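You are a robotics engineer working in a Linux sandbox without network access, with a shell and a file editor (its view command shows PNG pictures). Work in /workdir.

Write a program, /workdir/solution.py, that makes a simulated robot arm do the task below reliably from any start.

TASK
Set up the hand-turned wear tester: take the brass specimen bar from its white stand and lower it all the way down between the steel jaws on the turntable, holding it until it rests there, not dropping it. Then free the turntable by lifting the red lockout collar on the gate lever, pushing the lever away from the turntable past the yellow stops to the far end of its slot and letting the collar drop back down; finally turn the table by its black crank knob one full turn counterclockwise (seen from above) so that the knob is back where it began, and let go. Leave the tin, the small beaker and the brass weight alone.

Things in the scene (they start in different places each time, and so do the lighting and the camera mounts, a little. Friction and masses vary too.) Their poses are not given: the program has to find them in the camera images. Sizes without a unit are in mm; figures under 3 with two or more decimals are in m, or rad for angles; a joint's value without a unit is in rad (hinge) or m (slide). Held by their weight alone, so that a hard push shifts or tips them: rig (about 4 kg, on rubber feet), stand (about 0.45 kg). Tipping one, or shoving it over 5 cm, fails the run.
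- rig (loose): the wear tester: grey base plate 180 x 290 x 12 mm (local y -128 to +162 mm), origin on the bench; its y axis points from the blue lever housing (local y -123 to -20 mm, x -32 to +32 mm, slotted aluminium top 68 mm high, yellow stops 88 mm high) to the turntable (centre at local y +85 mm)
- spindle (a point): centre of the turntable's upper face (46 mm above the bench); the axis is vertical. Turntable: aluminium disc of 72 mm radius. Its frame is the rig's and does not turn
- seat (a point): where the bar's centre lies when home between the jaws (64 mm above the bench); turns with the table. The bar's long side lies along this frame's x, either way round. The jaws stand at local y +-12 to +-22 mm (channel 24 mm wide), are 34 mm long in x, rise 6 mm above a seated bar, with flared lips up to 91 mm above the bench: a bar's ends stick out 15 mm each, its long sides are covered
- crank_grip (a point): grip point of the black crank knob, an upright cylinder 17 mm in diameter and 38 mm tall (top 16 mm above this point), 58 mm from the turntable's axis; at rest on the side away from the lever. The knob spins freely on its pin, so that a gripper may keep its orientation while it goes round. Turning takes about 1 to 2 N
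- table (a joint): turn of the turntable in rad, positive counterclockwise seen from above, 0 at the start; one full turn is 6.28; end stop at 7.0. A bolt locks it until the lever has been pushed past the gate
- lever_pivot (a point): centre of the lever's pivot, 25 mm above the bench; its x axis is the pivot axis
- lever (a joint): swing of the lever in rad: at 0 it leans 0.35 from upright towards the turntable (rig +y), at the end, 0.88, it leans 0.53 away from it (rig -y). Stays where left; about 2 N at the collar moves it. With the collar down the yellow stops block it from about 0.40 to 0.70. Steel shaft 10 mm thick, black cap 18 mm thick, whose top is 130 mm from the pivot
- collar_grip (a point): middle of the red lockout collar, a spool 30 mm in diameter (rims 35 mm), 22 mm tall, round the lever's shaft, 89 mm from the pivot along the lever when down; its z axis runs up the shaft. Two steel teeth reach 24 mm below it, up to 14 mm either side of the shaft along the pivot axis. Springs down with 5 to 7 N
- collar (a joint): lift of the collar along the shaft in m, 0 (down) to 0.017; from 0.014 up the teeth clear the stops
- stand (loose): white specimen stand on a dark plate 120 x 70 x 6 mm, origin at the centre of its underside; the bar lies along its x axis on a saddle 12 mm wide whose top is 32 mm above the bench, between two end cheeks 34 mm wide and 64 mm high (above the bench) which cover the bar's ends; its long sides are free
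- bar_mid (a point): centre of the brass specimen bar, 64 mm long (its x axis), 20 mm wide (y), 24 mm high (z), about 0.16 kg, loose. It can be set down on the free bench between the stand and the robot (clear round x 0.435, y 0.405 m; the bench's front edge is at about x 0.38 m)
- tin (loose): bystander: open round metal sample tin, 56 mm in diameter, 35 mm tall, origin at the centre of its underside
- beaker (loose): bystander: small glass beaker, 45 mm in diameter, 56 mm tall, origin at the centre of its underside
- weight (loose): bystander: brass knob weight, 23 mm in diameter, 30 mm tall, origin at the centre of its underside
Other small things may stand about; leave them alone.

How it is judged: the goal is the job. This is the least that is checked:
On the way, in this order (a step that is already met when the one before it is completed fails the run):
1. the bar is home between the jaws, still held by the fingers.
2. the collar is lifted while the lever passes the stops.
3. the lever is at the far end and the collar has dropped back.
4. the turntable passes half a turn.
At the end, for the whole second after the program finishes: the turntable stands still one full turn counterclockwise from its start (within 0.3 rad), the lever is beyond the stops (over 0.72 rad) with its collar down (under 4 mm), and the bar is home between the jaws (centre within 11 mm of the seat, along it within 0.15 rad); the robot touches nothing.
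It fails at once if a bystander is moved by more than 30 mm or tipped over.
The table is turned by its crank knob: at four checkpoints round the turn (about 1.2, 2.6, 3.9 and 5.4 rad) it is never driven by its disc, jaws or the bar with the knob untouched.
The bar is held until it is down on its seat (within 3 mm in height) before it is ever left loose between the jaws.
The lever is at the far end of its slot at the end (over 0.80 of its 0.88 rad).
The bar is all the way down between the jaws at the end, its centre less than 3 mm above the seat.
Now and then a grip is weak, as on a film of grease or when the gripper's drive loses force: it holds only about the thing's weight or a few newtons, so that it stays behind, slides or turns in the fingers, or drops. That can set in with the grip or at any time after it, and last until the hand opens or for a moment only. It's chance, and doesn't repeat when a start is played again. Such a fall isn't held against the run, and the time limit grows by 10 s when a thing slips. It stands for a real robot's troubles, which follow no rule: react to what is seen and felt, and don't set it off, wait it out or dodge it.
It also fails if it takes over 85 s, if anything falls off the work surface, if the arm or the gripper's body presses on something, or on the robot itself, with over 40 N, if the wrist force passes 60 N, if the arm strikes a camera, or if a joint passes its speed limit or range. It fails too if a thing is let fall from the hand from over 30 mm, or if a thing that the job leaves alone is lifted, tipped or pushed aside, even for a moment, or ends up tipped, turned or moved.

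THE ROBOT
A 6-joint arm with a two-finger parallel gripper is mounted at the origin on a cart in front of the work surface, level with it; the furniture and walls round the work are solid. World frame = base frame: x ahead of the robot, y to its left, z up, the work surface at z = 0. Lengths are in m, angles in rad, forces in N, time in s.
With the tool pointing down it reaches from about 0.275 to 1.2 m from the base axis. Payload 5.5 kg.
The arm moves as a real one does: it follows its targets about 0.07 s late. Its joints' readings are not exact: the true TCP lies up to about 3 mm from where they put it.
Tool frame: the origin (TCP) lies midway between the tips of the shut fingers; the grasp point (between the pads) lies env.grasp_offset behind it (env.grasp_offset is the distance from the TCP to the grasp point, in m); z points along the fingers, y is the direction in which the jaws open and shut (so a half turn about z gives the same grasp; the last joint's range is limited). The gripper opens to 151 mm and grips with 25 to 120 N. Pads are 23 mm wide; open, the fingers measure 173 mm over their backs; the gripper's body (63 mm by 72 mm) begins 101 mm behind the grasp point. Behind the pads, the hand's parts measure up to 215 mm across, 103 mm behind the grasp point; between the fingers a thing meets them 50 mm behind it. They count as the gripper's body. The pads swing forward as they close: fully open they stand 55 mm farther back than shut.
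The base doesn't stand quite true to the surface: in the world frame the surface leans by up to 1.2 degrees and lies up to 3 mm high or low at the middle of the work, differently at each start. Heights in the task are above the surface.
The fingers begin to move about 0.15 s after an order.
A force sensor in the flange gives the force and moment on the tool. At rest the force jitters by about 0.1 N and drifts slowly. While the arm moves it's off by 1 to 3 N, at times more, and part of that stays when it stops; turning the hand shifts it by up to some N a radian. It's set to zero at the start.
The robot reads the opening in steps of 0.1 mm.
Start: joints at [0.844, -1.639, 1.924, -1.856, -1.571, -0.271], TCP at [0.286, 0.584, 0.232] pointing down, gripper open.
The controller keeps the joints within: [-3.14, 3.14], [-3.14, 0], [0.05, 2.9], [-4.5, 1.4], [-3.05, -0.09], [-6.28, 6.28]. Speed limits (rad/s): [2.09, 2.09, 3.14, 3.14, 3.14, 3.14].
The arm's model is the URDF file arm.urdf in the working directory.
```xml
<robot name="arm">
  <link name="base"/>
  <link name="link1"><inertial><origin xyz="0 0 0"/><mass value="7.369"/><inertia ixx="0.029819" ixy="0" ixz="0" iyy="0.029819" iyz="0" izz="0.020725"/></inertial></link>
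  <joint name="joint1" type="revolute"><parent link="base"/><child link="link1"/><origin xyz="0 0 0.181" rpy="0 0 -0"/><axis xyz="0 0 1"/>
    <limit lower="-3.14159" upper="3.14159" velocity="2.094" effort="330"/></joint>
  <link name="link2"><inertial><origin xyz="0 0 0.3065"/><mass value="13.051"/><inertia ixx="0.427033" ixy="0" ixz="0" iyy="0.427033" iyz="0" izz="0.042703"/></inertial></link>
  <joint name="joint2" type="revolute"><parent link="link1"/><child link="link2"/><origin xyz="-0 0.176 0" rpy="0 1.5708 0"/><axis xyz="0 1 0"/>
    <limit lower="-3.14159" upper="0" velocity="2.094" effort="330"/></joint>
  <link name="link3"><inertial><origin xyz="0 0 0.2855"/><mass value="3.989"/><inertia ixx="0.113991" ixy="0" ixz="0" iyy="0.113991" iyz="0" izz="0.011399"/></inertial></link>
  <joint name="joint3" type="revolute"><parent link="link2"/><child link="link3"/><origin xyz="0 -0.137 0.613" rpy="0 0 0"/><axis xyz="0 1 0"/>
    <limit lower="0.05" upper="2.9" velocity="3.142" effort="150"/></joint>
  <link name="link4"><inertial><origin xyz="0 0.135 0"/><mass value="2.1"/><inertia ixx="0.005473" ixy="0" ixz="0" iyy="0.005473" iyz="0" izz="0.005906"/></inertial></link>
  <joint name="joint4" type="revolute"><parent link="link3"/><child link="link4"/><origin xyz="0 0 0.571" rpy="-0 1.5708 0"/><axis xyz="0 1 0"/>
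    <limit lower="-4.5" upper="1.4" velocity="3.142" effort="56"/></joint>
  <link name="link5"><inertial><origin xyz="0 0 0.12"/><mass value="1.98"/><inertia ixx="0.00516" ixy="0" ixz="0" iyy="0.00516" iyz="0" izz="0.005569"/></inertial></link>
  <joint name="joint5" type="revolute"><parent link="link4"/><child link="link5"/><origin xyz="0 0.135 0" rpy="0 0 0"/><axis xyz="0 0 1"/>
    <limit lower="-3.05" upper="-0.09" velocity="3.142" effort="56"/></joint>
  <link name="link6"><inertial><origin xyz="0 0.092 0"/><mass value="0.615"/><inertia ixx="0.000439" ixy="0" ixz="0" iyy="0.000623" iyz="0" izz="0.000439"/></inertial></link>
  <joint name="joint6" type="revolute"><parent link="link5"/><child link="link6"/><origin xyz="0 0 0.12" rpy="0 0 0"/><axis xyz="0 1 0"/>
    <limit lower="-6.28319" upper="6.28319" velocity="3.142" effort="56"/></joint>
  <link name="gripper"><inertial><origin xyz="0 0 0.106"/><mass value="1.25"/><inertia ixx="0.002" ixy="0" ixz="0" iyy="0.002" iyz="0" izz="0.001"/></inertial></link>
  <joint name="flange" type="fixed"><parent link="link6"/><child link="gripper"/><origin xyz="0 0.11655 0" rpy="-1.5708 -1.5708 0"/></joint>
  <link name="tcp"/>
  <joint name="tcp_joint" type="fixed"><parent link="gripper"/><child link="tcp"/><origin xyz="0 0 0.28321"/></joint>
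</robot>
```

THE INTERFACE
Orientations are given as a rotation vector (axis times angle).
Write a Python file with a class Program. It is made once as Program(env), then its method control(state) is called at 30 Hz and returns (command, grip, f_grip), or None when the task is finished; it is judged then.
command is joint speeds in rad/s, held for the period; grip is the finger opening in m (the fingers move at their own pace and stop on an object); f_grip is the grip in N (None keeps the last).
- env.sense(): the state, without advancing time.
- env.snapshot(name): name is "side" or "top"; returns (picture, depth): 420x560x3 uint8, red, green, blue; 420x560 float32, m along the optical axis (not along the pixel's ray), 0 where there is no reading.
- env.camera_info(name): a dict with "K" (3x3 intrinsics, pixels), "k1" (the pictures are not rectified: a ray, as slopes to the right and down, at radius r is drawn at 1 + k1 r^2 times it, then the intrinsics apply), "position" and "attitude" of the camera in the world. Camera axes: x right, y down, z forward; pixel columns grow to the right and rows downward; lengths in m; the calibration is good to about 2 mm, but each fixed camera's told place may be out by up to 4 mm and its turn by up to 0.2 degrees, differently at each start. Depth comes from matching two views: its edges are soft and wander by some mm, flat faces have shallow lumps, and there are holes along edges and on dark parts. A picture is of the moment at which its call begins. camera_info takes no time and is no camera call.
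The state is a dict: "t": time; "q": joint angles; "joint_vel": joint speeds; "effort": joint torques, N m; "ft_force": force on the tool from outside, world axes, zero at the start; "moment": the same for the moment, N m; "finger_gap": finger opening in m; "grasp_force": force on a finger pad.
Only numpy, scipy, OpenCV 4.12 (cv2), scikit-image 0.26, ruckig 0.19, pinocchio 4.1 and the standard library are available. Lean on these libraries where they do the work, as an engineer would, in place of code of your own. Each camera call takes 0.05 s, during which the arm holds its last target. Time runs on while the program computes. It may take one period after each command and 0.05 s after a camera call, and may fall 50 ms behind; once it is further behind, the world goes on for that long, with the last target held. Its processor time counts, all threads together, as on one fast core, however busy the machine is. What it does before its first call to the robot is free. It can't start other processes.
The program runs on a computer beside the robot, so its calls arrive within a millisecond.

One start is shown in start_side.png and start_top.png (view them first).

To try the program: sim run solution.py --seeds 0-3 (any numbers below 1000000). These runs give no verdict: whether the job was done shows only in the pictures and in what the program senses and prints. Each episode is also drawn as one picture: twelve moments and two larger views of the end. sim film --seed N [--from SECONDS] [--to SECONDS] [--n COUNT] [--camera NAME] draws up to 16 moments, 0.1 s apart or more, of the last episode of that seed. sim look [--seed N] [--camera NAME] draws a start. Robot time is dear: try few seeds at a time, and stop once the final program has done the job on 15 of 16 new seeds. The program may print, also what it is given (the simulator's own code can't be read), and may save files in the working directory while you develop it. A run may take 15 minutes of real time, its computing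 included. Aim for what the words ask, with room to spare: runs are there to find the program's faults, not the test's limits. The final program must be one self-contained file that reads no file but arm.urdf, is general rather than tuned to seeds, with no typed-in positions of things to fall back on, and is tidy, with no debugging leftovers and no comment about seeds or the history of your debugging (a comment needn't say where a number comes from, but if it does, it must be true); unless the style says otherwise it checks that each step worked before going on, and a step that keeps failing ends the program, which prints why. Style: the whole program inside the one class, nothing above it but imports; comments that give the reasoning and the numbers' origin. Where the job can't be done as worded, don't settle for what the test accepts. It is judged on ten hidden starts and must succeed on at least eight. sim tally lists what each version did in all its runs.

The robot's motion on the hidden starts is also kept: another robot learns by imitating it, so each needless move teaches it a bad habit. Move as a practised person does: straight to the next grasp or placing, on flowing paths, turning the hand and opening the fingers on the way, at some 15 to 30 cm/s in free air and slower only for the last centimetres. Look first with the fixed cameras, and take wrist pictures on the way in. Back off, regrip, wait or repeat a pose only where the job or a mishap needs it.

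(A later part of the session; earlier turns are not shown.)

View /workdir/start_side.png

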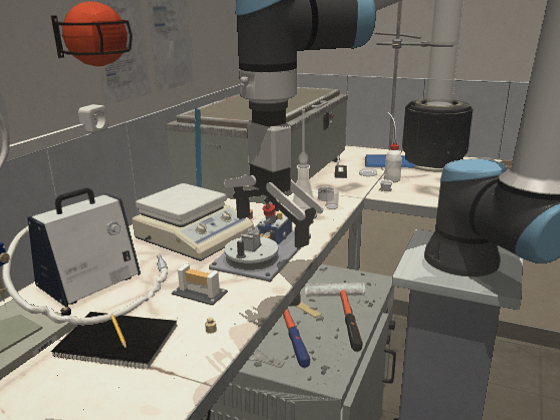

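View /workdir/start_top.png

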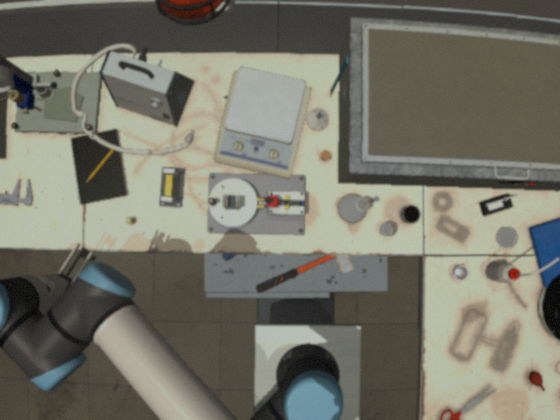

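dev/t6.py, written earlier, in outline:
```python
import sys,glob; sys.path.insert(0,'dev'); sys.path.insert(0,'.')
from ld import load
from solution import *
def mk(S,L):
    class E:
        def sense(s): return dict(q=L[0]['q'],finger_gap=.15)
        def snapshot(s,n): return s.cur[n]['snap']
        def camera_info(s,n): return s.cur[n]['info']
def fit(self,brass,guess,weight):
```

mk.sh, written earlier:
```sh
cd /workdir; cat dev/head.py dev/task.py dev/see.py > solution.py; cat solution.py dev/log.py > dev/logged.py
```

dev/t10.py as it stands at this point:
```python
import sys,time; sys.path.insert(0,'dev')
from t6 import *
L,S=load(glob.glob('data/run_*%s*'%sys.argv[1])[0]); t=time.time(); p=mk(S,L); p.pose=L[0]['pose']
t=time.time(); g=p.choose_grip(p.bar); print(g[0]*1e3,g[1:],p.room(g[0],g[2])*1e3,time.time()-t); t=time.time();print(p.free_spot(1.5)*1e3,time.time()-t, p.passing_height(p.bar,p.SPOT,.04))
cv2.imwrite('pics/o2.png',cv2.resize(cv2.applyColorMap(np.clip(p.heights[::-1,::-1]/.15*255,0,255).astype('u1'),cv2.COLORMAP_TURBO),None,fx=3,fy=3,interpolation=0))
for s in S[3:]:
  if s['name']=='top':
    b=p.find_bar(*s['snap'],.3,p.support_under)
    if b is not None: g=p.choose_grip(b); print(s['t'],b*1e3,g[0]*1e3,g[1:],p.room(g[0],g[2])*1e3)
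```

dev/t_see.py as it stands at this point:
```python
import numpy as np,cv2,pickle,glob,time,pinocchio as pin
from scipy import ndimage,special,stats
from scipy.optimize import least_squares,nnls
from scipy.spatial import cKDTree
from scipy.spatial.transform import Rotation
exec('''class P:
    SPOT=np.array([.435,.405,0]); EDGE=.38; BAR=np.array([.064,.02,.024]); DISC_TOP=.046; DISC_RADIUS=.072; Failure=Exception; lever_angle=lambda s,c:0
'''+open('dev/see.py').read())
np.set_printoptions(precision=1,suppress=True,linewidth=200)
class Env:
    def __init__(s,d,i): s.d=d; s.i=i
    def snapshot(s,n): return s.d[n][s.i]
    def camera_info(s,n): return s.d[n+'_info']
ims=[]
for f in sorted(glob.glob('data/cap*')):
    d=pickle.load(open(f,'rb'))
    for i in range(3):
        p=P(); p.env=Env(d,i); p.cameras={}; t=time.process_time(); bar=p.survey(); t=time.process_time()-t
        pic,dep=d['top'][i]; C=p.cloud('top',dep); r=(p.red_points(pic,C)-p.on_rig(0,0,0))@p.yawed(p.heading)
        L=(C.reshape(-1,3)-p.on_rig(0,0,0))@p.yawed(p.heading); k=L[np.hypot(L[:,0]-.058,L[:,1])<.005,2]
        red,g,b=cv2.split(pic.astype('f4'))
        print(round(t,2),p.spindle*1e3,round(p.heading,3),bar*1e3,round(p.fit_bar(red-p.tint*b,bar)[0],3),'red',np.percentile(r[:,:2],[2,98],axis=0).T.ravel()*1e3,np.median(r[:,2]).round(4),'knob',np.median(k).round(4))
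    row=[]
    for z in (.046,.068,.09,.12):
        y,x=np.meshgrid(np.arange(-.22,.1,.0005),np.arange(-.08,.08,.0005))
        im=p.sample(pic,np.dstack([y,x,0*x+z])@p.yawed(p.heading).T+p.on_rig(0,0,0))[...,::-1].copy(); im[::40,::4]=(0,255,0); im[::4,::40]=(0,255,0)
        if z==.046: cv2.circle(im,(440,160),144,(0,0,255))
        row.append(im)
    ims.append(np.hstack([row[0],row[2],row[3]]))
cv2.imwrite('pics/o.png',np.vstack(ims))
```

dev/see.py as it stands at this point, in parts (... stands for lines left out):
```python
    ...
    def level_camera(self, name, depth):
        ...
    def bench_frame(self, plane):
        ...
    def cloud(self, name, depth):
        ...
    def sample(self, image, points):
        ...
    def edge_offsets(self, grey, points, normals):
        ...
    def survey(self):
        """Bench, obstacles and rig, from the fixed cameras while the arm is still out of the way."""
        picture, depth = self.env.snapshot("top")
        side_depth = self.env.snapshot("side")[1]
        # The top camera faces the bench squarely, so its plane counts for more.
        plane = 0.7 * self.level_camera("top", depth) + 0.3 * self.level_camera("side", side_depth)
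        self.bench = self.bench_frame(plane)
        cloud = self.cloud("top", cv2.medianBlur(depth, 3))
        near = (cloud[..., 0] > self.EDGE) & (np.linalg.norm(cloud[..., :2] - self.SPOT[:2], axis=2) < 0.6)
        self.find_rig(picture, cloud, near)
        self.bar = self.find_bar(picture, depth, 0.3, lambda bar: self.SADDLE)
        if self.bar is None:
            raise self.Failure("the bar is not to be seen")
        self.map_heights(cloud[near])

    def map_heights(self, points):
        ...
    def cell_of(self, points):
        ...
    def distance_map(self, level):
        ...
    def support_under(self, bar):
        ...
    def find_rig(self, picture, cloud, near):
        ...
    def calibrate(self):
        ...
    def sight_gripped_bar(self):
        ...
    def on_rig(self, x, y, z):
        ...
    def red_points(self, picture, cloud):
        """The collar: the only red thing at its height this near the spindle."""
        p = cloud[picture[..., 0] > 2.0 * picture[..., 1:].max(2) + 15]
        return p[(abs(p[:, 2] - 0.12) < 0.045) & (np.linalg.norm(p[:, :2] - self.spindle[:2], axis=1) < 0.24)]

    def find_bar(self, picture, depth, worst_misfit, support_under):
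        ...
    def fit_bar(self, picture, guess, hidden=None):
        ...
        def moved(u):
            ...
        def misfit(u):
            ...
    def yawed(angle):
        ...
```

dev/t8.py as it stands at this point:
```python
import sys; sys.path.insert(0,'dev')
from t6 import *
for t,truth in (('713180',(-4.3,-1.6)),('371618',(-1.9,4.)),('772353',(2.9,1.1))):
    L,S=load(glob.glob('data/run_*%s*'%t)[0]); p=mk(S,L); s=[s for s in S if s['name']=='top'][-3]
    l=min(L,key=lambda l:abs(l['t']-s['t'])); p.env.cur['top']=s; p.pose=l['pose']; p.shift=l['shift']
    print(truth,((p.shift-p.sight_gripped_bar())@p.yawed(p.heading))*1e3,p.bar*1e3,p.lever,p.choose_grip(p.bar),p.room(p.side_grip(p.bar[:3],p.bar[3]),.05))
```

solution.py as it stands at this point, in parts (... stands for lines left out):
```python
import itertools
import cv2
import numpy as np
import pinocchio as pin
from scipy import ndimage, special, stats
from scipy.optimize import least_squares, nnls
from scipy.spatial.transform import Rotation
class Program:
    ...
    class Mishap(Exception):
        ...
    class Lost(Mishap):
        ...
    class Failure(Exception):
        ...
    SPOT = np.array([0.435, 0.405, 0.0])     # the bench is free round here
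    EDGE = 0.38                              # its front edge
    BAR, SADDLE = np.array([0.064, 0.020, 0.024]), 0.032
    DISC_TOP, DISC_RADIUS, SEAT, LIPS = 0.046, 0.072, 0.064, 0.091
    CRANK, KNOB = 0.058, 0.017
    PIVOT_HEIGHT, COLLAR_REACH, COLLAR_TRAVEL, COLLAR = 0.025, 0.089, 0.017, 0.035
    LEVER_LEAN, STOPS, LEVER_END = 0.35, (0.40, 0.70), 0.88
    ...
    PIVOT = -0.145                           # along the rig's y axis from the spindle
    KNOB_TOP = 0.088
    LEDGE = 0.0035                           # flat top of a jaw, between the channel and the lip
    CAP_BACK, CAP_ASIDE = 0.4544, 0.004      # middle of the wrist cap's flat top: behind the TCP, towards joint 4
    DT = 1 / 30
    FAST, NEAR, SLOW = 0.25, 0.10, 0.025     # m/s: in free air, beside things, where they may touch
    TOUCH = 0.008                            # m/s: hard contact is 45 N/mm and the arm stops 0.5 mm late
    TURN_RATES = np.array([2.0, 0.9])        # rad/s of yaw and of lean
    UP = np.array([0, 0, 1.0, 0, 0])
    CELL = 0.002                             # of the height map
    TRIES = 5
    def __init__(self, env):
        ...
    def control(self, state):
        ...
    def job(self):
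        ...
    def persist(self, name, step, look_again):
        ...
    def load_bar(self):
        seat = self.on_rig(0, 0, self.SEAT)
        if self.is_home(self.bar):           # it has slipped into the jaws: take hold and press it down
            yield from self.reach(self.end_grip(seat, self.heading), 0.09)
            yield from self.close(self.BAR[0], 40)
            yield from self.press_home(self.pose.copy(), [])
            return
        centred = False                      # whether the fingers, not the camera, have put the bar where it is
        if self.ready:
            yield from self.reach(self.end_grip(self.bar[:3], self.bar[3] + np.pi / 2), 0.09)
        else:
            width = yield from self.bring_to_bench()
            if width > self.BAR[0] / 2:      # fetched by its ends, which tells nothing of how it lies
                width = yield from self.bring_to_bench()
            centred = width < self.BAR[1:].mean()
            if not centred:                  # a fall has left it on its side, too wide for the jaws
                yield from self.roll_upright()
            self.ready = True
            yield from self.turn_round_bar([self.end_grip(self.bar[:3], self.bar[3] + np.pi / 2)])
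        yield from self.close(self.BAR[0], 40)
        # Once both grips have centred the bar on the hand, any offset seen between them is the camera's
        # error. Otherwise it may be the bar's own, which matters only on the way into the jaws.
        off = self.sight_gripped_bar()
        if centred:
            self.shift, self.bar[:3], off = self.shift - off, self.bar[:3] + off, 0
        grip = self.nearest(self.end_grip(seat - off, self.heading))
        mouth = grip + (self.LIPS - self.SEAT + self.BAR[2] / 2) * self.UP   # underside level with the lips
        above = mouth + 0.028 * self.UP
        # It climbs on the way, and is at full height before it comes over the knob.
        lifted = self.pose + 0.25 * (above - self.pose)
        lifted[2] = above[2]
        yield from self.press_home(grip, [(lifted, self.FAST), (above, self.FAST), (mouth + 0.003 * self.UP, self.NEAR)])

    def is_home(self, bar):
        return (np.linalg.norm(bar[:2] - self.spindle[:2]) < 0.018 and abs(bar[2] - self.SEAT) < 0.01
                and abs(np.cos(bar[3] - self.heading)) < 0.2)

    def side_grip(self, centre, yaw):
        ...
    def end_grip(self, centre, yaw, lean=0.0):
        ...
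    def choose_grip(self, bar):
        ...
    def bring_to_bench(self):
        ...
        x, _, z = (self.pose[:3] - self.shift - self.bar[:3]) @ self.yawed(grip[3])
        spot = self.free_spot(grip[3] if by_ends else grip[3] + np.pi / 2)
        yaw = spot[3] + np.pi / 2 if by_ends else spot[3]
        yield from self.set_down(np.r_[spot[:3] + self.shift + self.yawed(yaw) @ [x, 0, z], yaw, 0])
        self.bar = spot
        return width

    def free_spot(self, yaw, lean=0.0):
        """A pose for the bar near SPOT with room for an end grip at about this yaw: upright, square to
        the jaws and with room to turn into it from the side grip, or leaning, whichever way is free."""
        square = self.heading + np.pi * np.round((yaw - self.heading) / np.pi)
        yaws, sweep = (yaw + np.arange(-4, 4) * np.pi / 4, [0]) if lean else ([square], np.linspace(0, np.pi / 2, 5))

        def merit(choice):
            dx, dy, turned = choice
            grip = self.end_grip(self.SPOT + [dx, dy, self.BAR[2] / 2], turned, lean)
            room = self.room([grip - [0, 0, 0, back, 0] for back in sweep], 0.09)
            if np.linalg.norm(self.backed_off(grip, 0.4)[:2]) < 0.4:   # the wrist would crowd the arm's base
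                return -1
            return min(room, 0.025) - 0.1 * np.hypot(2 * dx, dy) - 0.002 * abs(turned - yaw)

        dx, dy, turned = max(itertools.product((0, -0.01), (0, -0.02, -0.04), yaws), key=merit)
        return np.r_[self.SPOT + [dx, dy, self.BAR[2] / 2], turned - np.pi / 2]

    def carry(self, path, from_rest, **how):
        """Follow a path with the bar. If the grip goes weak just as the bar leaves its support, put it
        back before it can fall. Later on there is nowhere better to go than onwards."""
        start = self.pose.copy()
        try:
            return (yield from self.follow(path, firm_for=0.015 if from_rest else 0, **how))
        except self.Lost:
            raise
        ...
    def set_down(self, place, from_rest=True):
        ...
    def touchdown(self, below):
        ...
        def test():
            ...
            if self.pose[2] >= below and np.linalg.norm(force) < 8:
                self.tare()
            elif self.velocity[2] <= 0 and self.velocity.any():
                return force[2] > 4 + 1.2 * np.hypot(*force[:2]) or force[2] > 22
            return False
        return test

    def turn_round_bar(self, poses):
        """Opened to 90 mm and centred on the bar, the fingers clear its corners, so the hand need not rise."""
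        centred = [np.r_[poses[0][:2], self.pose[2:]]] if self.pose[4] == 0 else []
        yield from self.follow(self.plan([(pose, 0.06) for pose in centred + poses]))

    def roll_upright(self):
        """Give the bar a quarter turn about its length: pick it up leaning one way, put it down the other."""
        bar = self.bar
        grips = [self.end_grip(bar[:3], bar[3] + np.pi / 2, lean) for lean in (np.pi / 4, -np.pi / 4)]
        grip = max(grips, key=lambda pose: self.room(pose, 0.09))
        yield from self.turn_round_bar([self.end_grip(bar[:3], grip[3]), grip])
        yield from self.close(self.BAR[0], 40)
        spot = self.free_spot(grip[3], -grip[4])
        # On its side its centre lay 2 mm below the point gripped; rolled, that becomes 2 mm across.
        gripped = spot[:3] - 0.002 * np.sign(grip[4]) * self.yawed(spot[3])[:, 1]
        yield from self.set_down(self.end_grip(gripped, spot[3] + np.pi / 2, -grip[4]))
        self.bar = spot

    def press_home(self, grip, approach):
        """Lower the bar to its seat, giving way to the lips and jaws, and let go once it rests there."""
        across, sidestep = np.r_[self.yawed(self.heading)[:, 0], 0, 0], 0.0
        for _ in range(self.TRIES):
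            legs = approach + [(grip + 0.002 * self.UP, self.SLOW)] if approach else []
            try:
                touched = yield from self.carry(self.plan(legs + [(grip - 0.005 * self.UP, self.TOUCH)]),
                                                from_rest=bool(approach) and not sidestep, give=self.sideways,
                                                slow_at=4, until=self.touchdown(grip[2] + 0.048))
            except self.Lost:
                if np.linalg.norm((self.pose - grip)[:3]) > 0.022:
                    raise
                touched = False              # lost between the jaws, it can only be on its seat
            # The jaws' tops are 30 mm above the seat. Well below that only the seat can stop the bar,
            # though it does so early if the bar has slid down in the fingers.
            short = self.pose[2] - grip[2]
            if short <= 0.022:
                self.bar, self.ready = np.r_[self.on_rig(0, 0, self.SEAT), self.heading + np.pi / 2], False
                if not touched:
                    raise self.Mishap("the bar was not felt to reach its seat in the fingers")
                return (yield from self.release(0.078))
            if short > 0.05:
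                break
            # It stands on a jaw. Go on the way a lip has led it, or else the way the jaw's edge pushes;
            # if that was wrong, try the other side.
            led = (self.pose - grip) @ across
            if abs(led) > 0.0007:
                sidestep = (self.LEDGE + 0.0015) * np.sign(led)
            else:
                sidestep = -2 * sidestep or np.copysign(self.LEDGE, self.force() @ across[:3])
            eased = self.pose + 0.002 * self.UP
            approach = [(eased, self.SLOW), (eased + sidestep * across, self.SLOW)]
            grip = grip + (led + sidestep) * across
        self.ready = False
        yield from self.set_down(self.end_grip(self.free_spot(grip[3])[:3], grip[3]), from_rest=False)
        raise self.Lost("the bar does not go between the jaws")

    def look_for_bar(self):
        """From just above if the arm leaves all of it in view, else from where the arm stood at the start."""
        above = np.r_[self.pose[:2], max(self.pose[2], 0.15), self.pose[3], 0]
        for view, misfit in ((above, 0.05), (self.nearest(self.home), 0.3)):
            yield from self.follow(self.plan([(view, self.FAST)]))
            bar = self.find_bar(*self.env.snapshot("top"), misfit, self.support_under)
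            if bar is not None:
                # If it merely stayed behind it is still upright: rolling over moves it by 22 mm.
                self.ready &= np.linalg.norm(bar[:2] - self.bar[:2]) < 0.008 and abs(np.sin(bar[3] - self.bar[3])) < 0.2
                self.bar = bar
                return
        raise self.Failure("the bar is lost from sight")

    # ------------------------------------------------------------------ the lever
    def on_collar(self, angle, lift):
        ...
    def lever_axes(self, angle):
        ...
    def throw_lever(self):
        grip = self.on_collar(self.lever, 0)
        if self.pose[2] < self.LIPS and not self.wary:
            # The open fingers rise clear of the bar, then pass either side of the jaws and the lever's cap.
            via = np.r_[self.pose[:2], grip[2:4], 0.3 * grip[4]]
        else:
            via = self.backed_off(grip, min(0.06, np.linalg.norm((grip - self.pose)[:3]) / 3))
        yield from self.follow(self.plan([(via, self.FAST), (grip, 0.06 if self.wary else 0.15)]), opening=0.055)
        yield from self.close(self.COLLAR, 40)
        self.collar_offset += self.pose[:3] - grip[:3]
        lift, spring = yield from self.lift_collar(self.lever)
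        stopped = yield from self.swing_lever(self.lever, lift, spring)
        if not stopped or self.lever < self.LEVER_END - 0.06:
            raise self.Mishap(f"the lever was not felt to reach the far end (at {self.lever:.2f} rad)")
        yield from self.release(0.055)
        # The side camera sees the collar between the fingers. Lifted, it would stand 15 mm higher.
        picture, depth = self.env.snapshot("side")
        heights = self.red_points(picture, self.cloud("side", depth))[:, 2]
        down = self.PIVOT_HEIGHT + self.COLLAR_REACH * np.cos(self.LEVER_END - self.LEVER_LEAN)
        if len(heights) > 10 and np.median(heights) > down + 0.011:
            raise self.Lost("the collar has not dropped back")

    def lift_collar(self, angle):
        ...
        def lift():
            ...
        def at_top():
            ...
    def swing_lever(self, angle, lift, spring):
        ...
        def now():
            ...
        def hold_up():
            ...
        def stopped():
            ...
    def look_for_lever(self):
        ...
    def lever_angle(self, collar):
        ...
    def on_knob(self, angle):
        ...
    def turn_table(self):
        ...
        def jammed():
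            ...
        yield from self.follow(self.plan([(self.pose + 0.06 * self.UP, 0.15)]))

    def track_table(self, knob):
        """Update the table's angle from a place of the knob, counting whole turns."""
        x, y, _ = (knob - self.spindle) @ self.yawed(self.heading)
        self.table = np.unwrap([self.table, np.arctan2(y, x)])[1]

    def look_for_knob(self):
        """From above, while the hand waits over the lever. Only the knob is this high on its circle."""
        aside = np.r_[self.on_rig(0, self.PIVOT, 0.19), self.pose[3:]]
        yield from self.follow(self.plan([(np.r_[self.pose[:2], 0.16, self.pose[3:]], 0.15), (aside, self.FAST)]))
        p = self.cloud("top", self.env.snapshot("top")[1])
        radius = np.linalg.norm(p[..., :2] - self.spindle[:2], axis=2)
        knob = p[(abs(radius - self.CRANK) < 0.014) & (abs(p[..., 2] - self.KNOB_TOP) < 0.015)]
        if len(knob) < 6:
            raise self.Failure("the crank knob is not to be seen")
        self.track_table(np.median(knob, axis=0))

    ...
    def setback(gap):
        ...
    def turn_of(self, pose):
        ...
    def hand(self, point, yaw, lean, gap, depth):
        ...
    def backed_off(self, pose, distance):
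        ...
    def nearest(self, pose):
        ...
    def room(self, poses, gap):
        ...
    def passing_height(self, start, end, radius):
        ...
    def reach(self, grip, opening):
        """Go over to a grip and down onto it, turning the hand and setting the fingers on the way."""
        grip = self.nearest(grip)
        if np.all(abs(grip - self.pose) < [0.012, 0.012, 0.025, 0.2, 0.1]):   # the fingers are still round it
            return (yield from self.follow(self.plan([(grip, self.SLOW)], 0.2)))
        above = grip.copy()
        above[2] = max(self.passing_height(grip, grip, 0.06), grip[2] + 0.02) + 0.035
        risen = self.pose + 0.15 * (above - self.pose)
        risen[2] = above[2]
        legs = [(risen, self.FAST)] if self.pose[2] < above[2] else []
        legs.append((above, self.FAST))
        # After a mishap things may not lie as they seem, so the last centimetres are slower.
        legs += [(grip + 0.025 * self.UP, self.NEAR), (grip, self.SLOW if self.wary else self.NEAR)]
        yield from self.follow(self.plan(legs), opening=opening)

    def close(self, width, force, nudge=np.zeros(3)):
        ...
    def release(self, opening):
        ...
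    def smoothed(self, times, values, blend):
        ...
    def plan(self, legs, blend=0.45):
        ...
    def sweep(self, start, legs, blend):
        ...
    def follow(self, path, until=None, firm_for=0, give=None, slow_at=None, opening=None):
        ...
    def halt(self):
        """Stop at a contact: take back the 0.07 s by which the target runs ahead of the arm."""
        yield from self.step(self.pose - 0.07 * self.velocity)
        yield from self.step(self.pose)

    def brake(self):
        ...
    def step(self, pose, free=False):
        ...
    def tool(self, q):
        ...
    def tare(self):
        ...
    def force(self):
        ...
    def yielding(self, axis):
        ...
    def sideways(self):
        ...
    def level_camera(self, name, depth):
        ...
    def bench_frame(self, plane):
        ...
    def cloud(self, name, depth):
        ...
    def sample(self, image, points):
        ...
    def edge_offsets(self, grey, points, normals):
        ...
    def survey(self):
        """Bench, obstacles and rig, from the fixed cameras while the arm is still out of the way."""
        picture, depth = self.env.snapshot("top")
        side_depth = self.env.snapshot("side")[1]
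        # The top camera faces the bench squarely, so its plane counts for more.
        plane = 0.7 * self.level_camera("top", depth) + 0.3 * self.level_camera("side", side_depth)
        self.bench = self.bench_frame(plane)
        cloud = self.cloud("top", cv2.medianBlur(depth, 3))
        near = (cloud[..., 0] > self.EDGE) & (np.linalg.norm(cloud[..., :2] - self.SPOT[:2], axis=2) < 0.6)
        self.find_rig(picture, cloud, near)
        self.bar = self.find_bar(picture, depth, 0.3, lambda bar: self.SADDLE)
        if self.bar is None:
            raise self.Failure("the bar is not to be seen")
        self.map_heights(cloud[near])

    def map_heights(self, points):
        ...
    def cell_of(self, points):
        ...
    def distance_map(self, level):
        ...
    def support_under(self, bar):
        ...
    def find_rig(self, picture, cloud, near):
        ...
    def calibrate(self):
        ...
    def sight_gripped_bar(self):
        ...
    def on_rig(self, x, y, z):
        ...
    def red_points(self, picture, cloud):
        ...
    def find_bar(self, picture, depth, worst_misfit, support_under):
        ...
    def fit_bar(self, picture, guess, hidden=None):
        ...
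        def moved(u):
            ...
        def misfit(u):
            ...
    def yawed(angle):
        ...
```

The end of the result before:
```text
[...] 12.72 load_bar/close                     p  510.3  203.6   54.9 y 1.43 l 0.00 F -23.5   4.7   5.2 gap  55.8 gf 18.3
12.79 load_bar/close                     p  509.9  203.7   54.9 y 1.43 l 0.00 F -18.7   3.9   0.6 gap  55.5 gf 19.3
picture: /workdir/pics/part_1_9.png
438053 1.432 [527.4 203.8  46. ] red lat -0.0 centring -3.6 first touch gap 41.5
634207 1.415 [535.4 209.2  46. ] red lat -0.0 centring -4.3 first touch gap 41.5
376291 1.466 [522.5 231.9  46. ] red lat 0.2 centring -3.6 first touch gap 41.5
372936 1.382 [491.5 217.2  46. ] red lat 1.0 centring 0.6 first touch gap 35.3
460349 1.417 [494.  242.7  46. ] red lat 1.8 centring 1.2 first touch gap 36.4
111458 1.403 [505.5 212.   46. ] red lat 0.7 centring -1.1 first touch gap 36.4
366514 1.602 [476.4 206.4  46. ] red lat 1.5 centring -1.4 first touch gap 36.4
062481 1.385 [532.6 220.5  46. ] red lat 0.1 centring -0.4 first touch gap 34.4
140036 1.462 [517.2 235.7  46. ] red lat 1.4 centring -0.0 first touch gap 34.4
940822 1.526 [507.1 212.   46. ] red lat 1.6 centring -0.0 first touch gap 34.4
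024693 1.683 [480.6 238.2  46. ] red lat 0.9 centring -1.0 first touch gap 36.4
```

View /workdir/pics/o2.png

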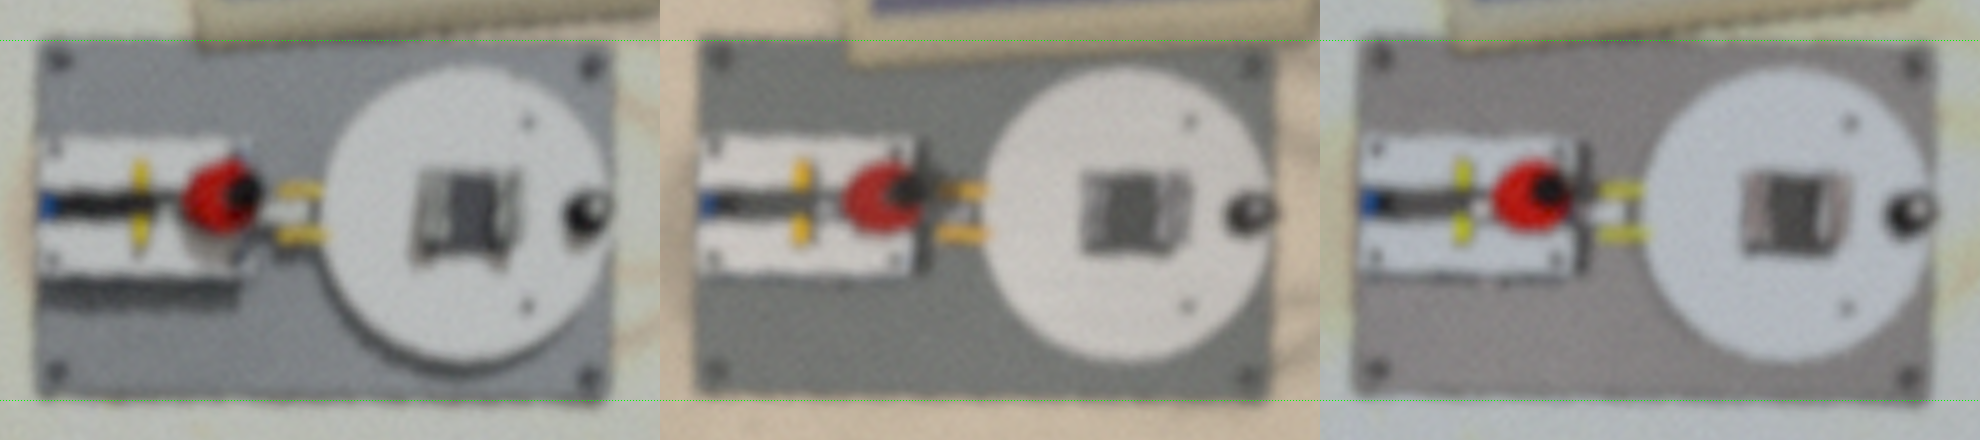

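```bash
cd /workdir; python3 - <<'E'
exec(open('dev/ed.py').read())
t=open('dev/task.py').read()
t=cut(t,"            try:\n                touched","            # The jaws' tops",'''            touched = yield from self.carry(self.plan(legs + [(grip - 0.005 * self.UP, self.TOUCH)]),
                                            from_rest=bool(approach) and not sidestep, give=self.sideways,
                                            slow_at=4, until=self.touchdown(grip[2] + 0.048))
''')
t=sub(t,"its seat in the fingers","its seat")
t=sub(t,"self.end_grip(seat, self.heading), 0.09)","self.end_grip(seat, self.heading), 0.1)")
t=sub(t,"self.spindle[:2]) < 0.018","self.spindle[:2]) < 0.013")
t=cut(t,"    def look_for_bar","            bar = self.find_bar",'''    def look_for_bar(self):
        """From close by if the arm leaves all of it in view, else from where the arm stood at the start."""
        above = np.r_[self.pose[:2], max(self.pose[2], 0.16), self.pose[3], 0]
        close_by = [above]
        if np.linalg.norm(self.pose[:2] - self.spindle[:2]) < 0.12:
            close_by.append(self.over_lever())
        for views, misfit in ((close_by, 0.06), ([self.nearest(self.home)], 0.3)):
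            yield from self.follow(self.plan([(view, self.FAST) for view in views]))
''')
t=sub(t,'''    def look_for_knob(self):
        """From above, while the hand waits over the lever. Only the knob is this high on its circle."""
        aside = np.r_[self.on_rig(0, self.PIVOT, 0.19), self.pose[3:]]
        yield from self.follow(self.plan([(np.r_[self.pose[:2], 0.16, self.pose[3:]], 0.15), (aside, self.FAST)]))
''','''    def over_lever(self):
        """A pose from which the arm leaves the turntable in the top camera's view."""
        return np.r_[self.on_rig(0, self.PIVOT, 0.19), self.pose[3], 0]

    def look_for_knob(self):
        """Only the knob is this high on its circle."""
        risen = np.r_[self.pose[:2], 0.16, self.pose[3:]]
        yield from self.follow(self.plan([(risen, 0.15), (self.over_lever(), self.FAST)]))
''')
t=sub(t,"        above[2] = max(self.passing_height(grip, grip, 0.06), grip[2] + 0.02) + 0.035\n","        # The planned moves have nothing taller on the way than at the goal; after a mishap they may.\n        above[2] = max(self.passing_height(self.pose if self.wary else grip, grip, 0.06), grip[2] + 0.02) + 0.035\n")
t=sub(t,"        if not stopped or self.lever < self.LEVER_END - 0.06:\n","        if not stopped or self.lever < self.STOPS[1] + 0.05:   # beyond the stops only the far end can halt it\n")
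t=sub(t,'''        """Stop at a contact: take back the 0.07 s by which the target runs ahead of the arm."""
''','''        """Stop. At a contact, take back the 0.07 s by which the target runs ahead of the arm."""
        if self.force() @ self.velocity[:3] > -3.5 * np.linalg.norm(self.velocity[:3]):
            return (yield from self.brake())
''')
t=sub(t,'''        if centred:
            self.shift,''','''        if centred:
            # Shadows blur where the bar ends, so along it the wrist cap's estimate keeps half its weight.
            along = self.yawed(self.bar[3])[:, 0]
            off -= 0.5 * (off @ along) * along
            self.shift,''')
open('dev/task.py','w').write(t)
E
sh dev/mk.sh; cat > dev/cap2.py <<'E'
import pickle, time
class Program:
    def __init__(s, env):
        q=env.sense()['q']
        with open('data/start_%d.pkl'%time.time_ns(),'wb') as f:
            for n in ('top','side'): pickle.dump(dict(snap=env.snapshot(n),name=n,info=env.camera_info(n),t=0),f)
            pickle.dump(dict(q=q),f)
    def control(s,st): return None
E
sim run dev/cap2.py --seeds 100-123 | tail -1; cat > dev/t13.py <<'E'
import sys; sys.path.insert(0,'dev')
from t6 import *
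O=[]
for f in sorted(glob.glob('data/start_*')):
    L,S=load(f)
    try: p=mk(S,L)
    except Exception as e: print(f,repr(e)); continue
    pic,dep=S[0]['snap']; R=p.yawed(p.heading); r=(p.red_points(pic,p.cloud('top',dep))-p.spindle)@R; p.pose=np.r_[.3,.6,.2,1.1,0]
    g=p.choose_grip(p.bar); sp=p.free_spot(g[0][3]+np.pi/2); e=p.end_grip(sp[:3],sp[3]+np.pi/2)
    print(p.spindle*1e3,round(p.heading,2),round(p.lever,2),len(r),round(r[:,1].mean()*1e3,1),'bar',p.bar*1e3,round(p.fit_bar(pic.astype('f4'),p.bar)[0],3),g[2],'spot',sp[:2]*1e3,round(1e3*p.room([e-[0,0,0,b,0] for b in np.linspace(0,1.57,9)],.09)))
    y,x=np.meshgrid(np.arange(-.23,.36,.0015),np.arange(-.15,.15,.0015))
    G=np.dstack([y,x,0*x+.05])@R.T+p.on_rig(0,0,0); im=p.sample(pic,G)[...,::-1].copy()
    h=p.heights[p.cell_of(G)].T; im[cv2.Canny((h>.03).astype('u1')*255,50,100)>0]=(0,255,0); O.append(im)
cv2.imwrite('pics/o2.png',np.vstack([np.hstack(O[i:i+4]) for i in range(0,len(O)//4*4,4)]))
E
python3 dev/t13.py
```

View /workdir/pics/o2.png

```text
24 run
[530.1 216.5  46. ] 1.39 0.15 37 0.1 bar [  572.7   411.     44.  -2904.1] 0.006 0.05 spot [425. 405.] 25
[479.  216.5  46. ] 1.71 0.07 80 2.1 bar [  570.4   411.     44.  -3037.5] 0.006 0.05 spot [425. 385.] 25
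[494.4 226.2  46. ] 1.49 0.12 41 -0.2 bar [  566.5   417.2    44.  -3098.6] 0.005 0.05 spot [425. 405.] 19
[518.1 223.9  46. ] 1.49 0.15 66 3.1 bar [ 533.7  419.9   44.  2991.8] 0.005 0.05 spot [425. 385.] 20
[525.2 226.4  46. ] 1.4 0.07 83 -0.0 bar [  542.3   421.8    44.  -3190.6] 0.007 0.05 spot [425. 385.] 16
[490.2 212.3  46. ] 1.44 0.16 79 1.7 bar [  542.6   427.1    44.  -2914.1] 0.017 0.05 spot [435. 385.] 16
[500.2 215.2  46. ] 1.65 0.15 74 0.0 bar [  553.3   398.8    44.  -2864.8] 0.009 0.05 spot [425. 365.] 10
[510.3 246.6  46. ] 1.56 0.11 81 0.1 bar [  552.5   412.5    44.  -3110.4] 0.004 0.05 spot [425. 405.] 6
[523.1 221.4  46. ] 1.49 0.12 79 0.0 bar [  541.8   398.5    44.  -2902.6] 0.011 0.05 spot [435. 385.] -2
[505.4 227.4  46. ] 1.5 0.05 82 1.1 bar [  554.5   400.3    44.  -3145.3] 0.011 0.05 spot [425. 405.] 8
[477.3 203.6  46. ] 1.63 0.14 77 0.3 bar [  566.    399.2    44.  -2849.9] 0.022 0.05 spot [425. 365.] 23
[513.7 236.4  46. ] 1.46 0.15 75 1.6 bar [ 525.6  423.6   44.  3084. ] 0.011 0.05 spot [425. 385.] 7
[498.3 236.4  46. ] 1.38 0.0 86 1.3 bar [ 534.3  419.4   44.  3015. ] 0.006 0.05 spot [425. 405.] 7
[480.  208.6  46. ] 1.61 0.08 64 0.6 bar [ 556.2  433.4   44.  2948.3] 0.002 0.05 spot [435. 385.] 25
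[498.2 202.5  46. ] 1.64 0.09 77 1.7 bar [ 552.2  415.4   44.  3135.3] 0.005 0.05 spot [425. 365.] 18
[498.3 222.4  46. ] 1.7 0.0 86 1.8 bar [ 530.2  402.2   44.  3066.6] 0.01 0.05 spot [425. 365.] 7
[467.9 236.   46. ] 1.74 0.01 72 1.2 bar [  553.    419.5    44.  -3132.4] 0.003 0.05 spot [425. 385.] 10
[520.5 208.2  46. ] 1.51 0.08 71 -0.1 bar [ 550.5  411.4   44.  3064.5] 0.012 0.05 spot [425. 365.] 18
[528. 238.  46.] 1.45 0.04 89 -0.0 bar [  551.1   402.1    44.  -2879.8] 0.005 0.05 spot [425. 385.] 5
[536.2 232.5  46. ] 1.41 0.11 79 0.0 bar [ 566.   405.    44.  2864.8] 0.008 0.05 spot [425. 405.] 16
[507.2 207.3  46. ] 1.4 0.07 84 1.3 bar [  569.1   416.     44.  -3016.1] 0.004 0.05 spot [425. 385.] 29
[502.  208.2  46. ] 1.6 0.15 56 2.7 bar [ 554.8  418.6   44.  3077.7] 0.016 0.05 spot [435. 365.] 23
[522.2 205.7  46. ] 1.44 0.0 85 0.0 bar [ 540.7  429.7   44.  2998.4] 0.007 0.05 spot [435. 385.] 30
[521.8 204.7  46. ] 1.43 0.16 50 0.1 bar [ 563.4  413.1   44.  2891.8] 0.007 0.05 spot [435. 385.] 24
```

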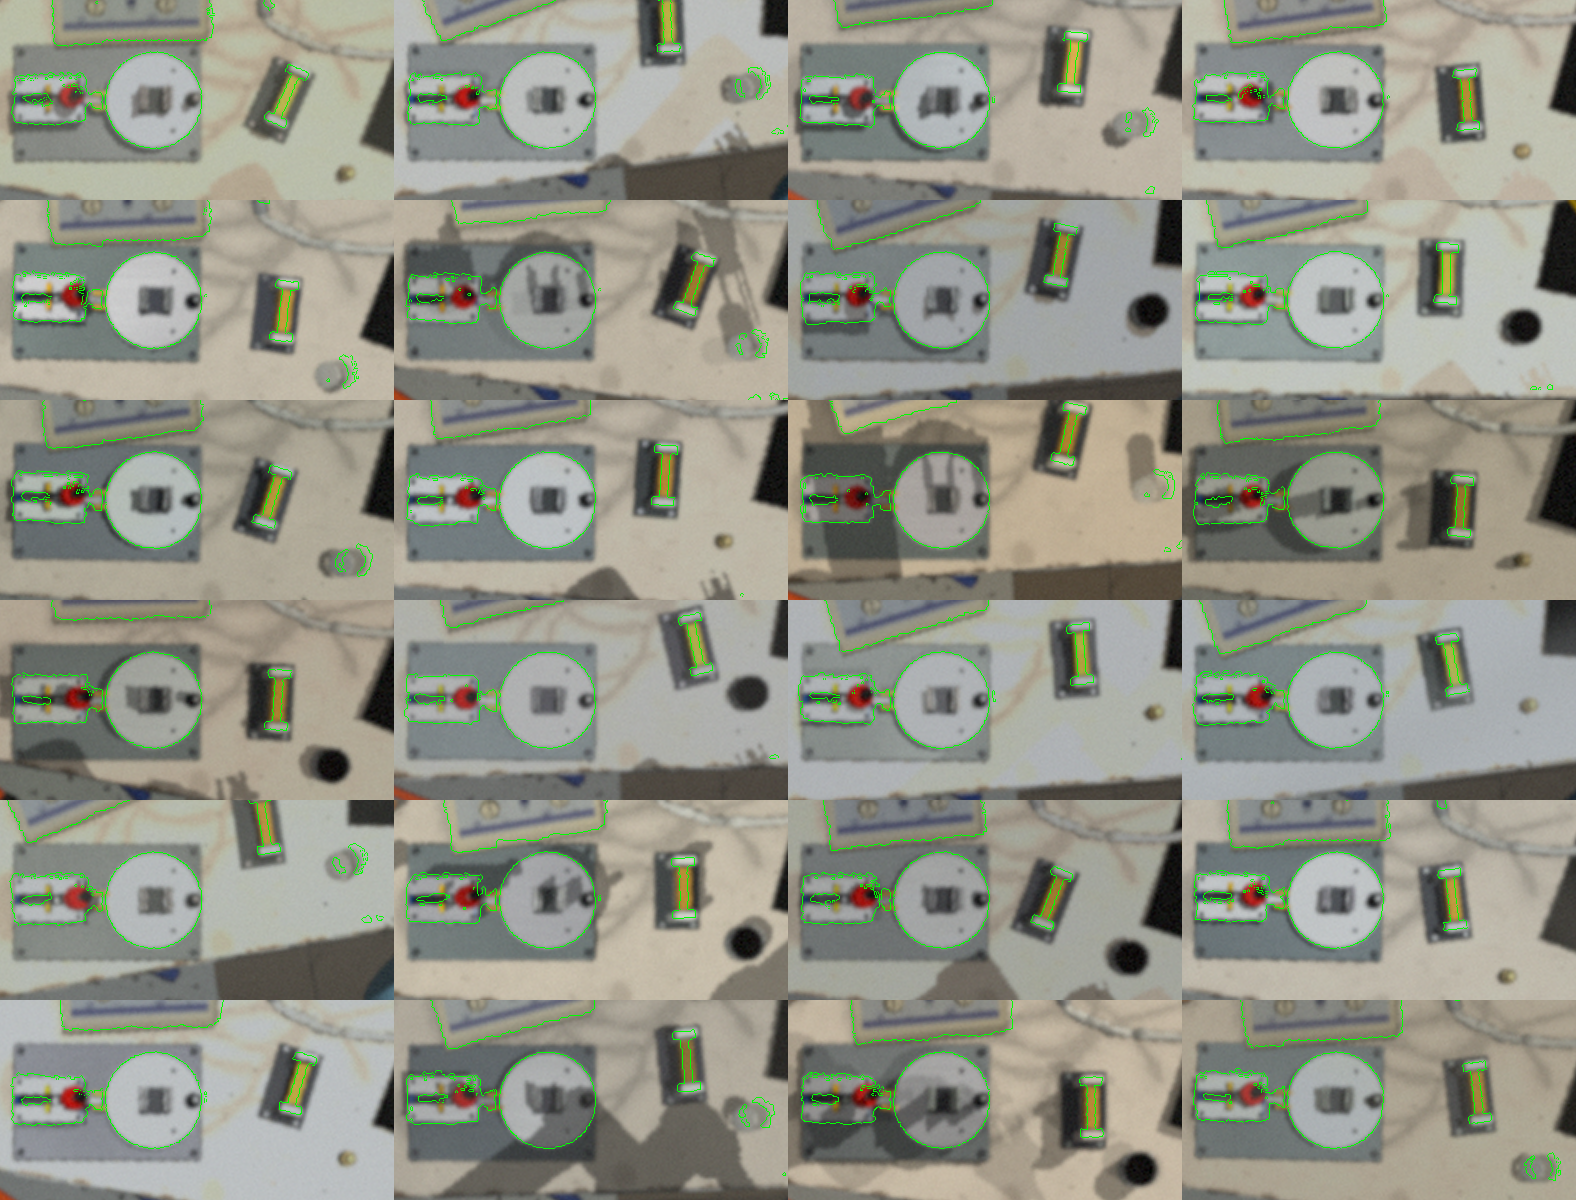

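```bash
cd /workdir; python3 - <<'E'
exec(open('dev/ed.py').read())
s=open('dev/see.py').read()
s=sub(s,"2.0 * picture[..., 1:].max(2) + 15","1.6 * picture[..., 1:].max(2) + 10")
s=sub(s,"        self.map_heights(cloud[near])\n","        # Depth smears round the edges of tall things, the arm above all, into points that are not there.\n        tall = (cloud[..., 2] > 0.2).astype(np.uint8)\n        self.map_heights(cloud[near & (cv2.dilate(tall, np.ones((7, 7))) == tall)])\n")
open('dev/see.py','w').write(s)
t=open('dev/task.py').read()
t=cut(t,"    def free_spot","    def carry",'''    def free_spot(self, yaw, lean=0.0):
        """A pose for the bar near SPOT with room for an end grip at about this yaw: upright, square to
        the jaws and with room to turn into it from the side grip, or leaning, whichever way is free."""
        square = self.heading + np.pi * np.round((yaw - self.heading) / np.pi)
        yaws = yaw + np.arange(-4, 4) * np.pi / 4 if lean else [square]

        def merit(choice):
            dx, dy, turned = choice
            centre = self.SPOT + [dx, dy, self.BAR[2] / 2]
            grip = self.end_grip(centre, turned, lean)
            if np.linalg.norm(self.backed_off(grip, 0.4)[:2]) < 0.4:   # the wrist would crowd the arm's base
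                return -1
            turning = [] if lean else [self.side_grip(centre, turned - back) for back in np.linspace(0, np.pi / 2, 9)]
            room = min(self.room([grip] + turning, 0.09), self.room(grip, self.BAR[0]))
            return min(room, 0.02) - 0.1 * np.hypot(2 * dx, dy) - 0.002 * abs(turned - yaw)

        dx, dy, turned = max(itertools.product((0, -0.01), (0.015, 0, -0.015, -0.03, -0.045), yaws), key=merit)
        return np.r_[self.SPOT + [dx, dy, self.BAR[2] / 2], turned - np.pi / 2]

''')
t=cut(t,"    def turn_round_bar","    def roll_upright",'''    def turn_round_bar(self, poses):
        """Opened to 90 mm and centred on the bar, the fingers clear its corners, so the hand need not
        rise. It sinks only towards the end of the turn, which keeps the knuckles above the stand."""
        centred = np.r_[poses[0][:2], self.pose[2:]]
        turned = centred + 0.85 * (poses[0] - centred) * [0, 0, 0, 1, 0]
        vias = [] if self.pose[4] else [centred, turned]
        yield from self.follow(self.plan([(pose, 0.06) for pose in vias + poses]))

''')
open('dev/task.py','w').write(t)
u=open('dev/t13.py').read(); u=sub(u,"p.room([e-[0,0,0,b,0] for b in np.linspace(0,1.57,9)],.09))","min(p.room([e]+[p.side_grip(sp[:3],sp[3]+b) for b in np.linspace(0,1.57,25)],.09),p.room(e,.064))),round(p.passing_height(np.r_[.29,.58,0],p.SPOT,.06),3)"); open('dev/t13.py','w').write(u)
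E
sh dev/mk.sh; python3 dev/t13.py; cat > dev/t14.py <<'E'
import sys; sys.path.insert(0,'dev')
from t6 import *
for t in '460349 111458 366514 062481 140036 024693 372936'.split():
    L,S=load(glob.glob('data/run_*%s*'%t)[0]); p=mk(S,L); W=[l for l in L if 'swing' in l['w']]
    print(round(p.lever,3),round(.88-abs(W[-1]['pose'][4]-W[0]['pose'][4]),3))
E
python3 dev/t14.py
```

```text
[530.1 216.5  46. ] 1.38 0.13 74 0.0 bar [  572.7   411.     44.  -2904.1] 0.006 0.05 spot [425. 405.] 25 0.341
[479.  216.5  46. ] 1.71 0.05 97 1.2 bar [  570.4   411.     44.  -3037.5] 0.006 0.05 spot [425. 405.] 23 0.358
[494.4 226.2  46. ] 1.49 0.08 72 0.4 bar [  566.5   417.2    44.  -3098.6] 0.005 0.05 spot [425. 390.] 21 0.355
[518.1 223.9  46. ] 1.49 0.14 77 3.0 bar [ 533.7  419.9   44.  2991.8] 0.005 0.05 spot [435. 360.] 25 0.363
[525.2 226.4  46. ] 1.41 0.08 97 -0.2 bar [  542.3   421.8    44.  -3190.6] 0.007 0.05 spot [435. 360.] 26 0.006
[490.2 212.3  46. ] 1.45 0.16 101 2.0 bar [  542.6   427.1    44.  -2914.1] 0.017 0.05 spot [425. 375.] 23 0.364
[500.2 215.2  46. ] 1.66 0.14 90 -0.0 bar [  553.3   398.8    44.  -2864.8] 0.009 0.05 spot [425. 420.] 13 0.006
[510.3 246.6  46. ] 1.56 0.12 100 0.1 bar [  552.5   412.5    44.  -3110.4] 0.004 0.05 spot [425. 375.] 13 0.353
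[523.1 221.4  46. ] 1.5 0.11 101 0.0 bar [  541.8   398.5    44.  -2902.6] 0.011 0.05 spot [435. 360.] 7 0.354
[505.4 227.4  46. ] 1.51 0.06 97 0.7 bar [  554.5   400.3    44.  -3145.3] 0.011 0.05 spot [425. 360.] 21 0.368
[477.3 203.6  46. ] 1.63 0.14 98 -0.1 bar [  566.    399.2    44.  -2849.9] 0.022 0.05 spot [425. 420.] 22 0.356
[513.7 236.4  46. ] 1.46 0.15 92 1.5 bar [ 525.6  423.6   44.  3084. ] 0.011 0.05 spot [425. 360.] 22 0.064
[498.3 236.4  46. ] 1.38 0.0 106 0.9 bar [ 534.3  419.4   44.  3015. ] 0.006 0.05 spot [425. 375.] 15 0.365
[480.  208.6  46. ] 1.61 0.07 82 0.7 bar [ 556.2  433.4   44.  2948.3] 0.002 0.05 spot [425. 390.] 23 0.35
[498.2 202.5  46. ] 1.65 0.08 96 0.9 bar [ 552.2  415.4   44.  3135.3] 0.005 0.05 spot [425. 360.] 23 0.347
[498.3 222.4  46. ] 1.7 0.0 99 1.4 bar [ 530.2  402.2   44.  3066.6] 0.01 0.05 spot [425. 360.] 2 0.064
[467.9 236.   46. ] 1.74 0.0 100 1.1 bar [  553.    419.5    44.  -3132.4] 0.003 0.05 spot [425. 390.] 8 0.352
[520.5 208.2  46. ] 1.51 0.07 86 -0.4 bar [ 550.5  411.4   44.  3064.5] 0.012 0.05 spot [425. 360.] 24 0.006
[528. 238.  46.] 1.45 0.04 106 -0.0 bar [  551.1   402.1    44.  -2879.8] 0.005 0.05 spot [425. 360.] 17 0.353
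[536.2 232.5  46. ] 1.41 0.11 95 -0.2 bar [ 566.   405.    44.  2864.8] 0.008 0.05 spot [425. 390.] 20 0.353
[507.2 207.3  46. ] 1.4 0.06 98 0.8 bar [  569.1   416.     44.  -3016.1] 0.004 0.05 spot [425. 405.] 23 0.347
[502.  208.2  46. ] 1.6 0.14 73 2.0 bar [ 554.8  418.6   44.  3077.7] 0.016 0.05 spot [435. 360.] 21 0.347
[522.2 205.7  46. ] 1.44 0.0 105 0.1 bar [ 540.7  429.7   44.  2998.4] 0.007 0.05 spot [435. 375.] 21 0.006
[521.8 204.7  46. ] 1.44 0.13 76 0.1 bar [ 563.4  413.1   44.  2891.8] 0.007 0.05 spot [425. 390.] 23 0.354
0.12 0.112
0.156 0.14
0.065 0.065
0.089 0.06
0.06 0.062
0.024 0.013
0.022 0.03
```

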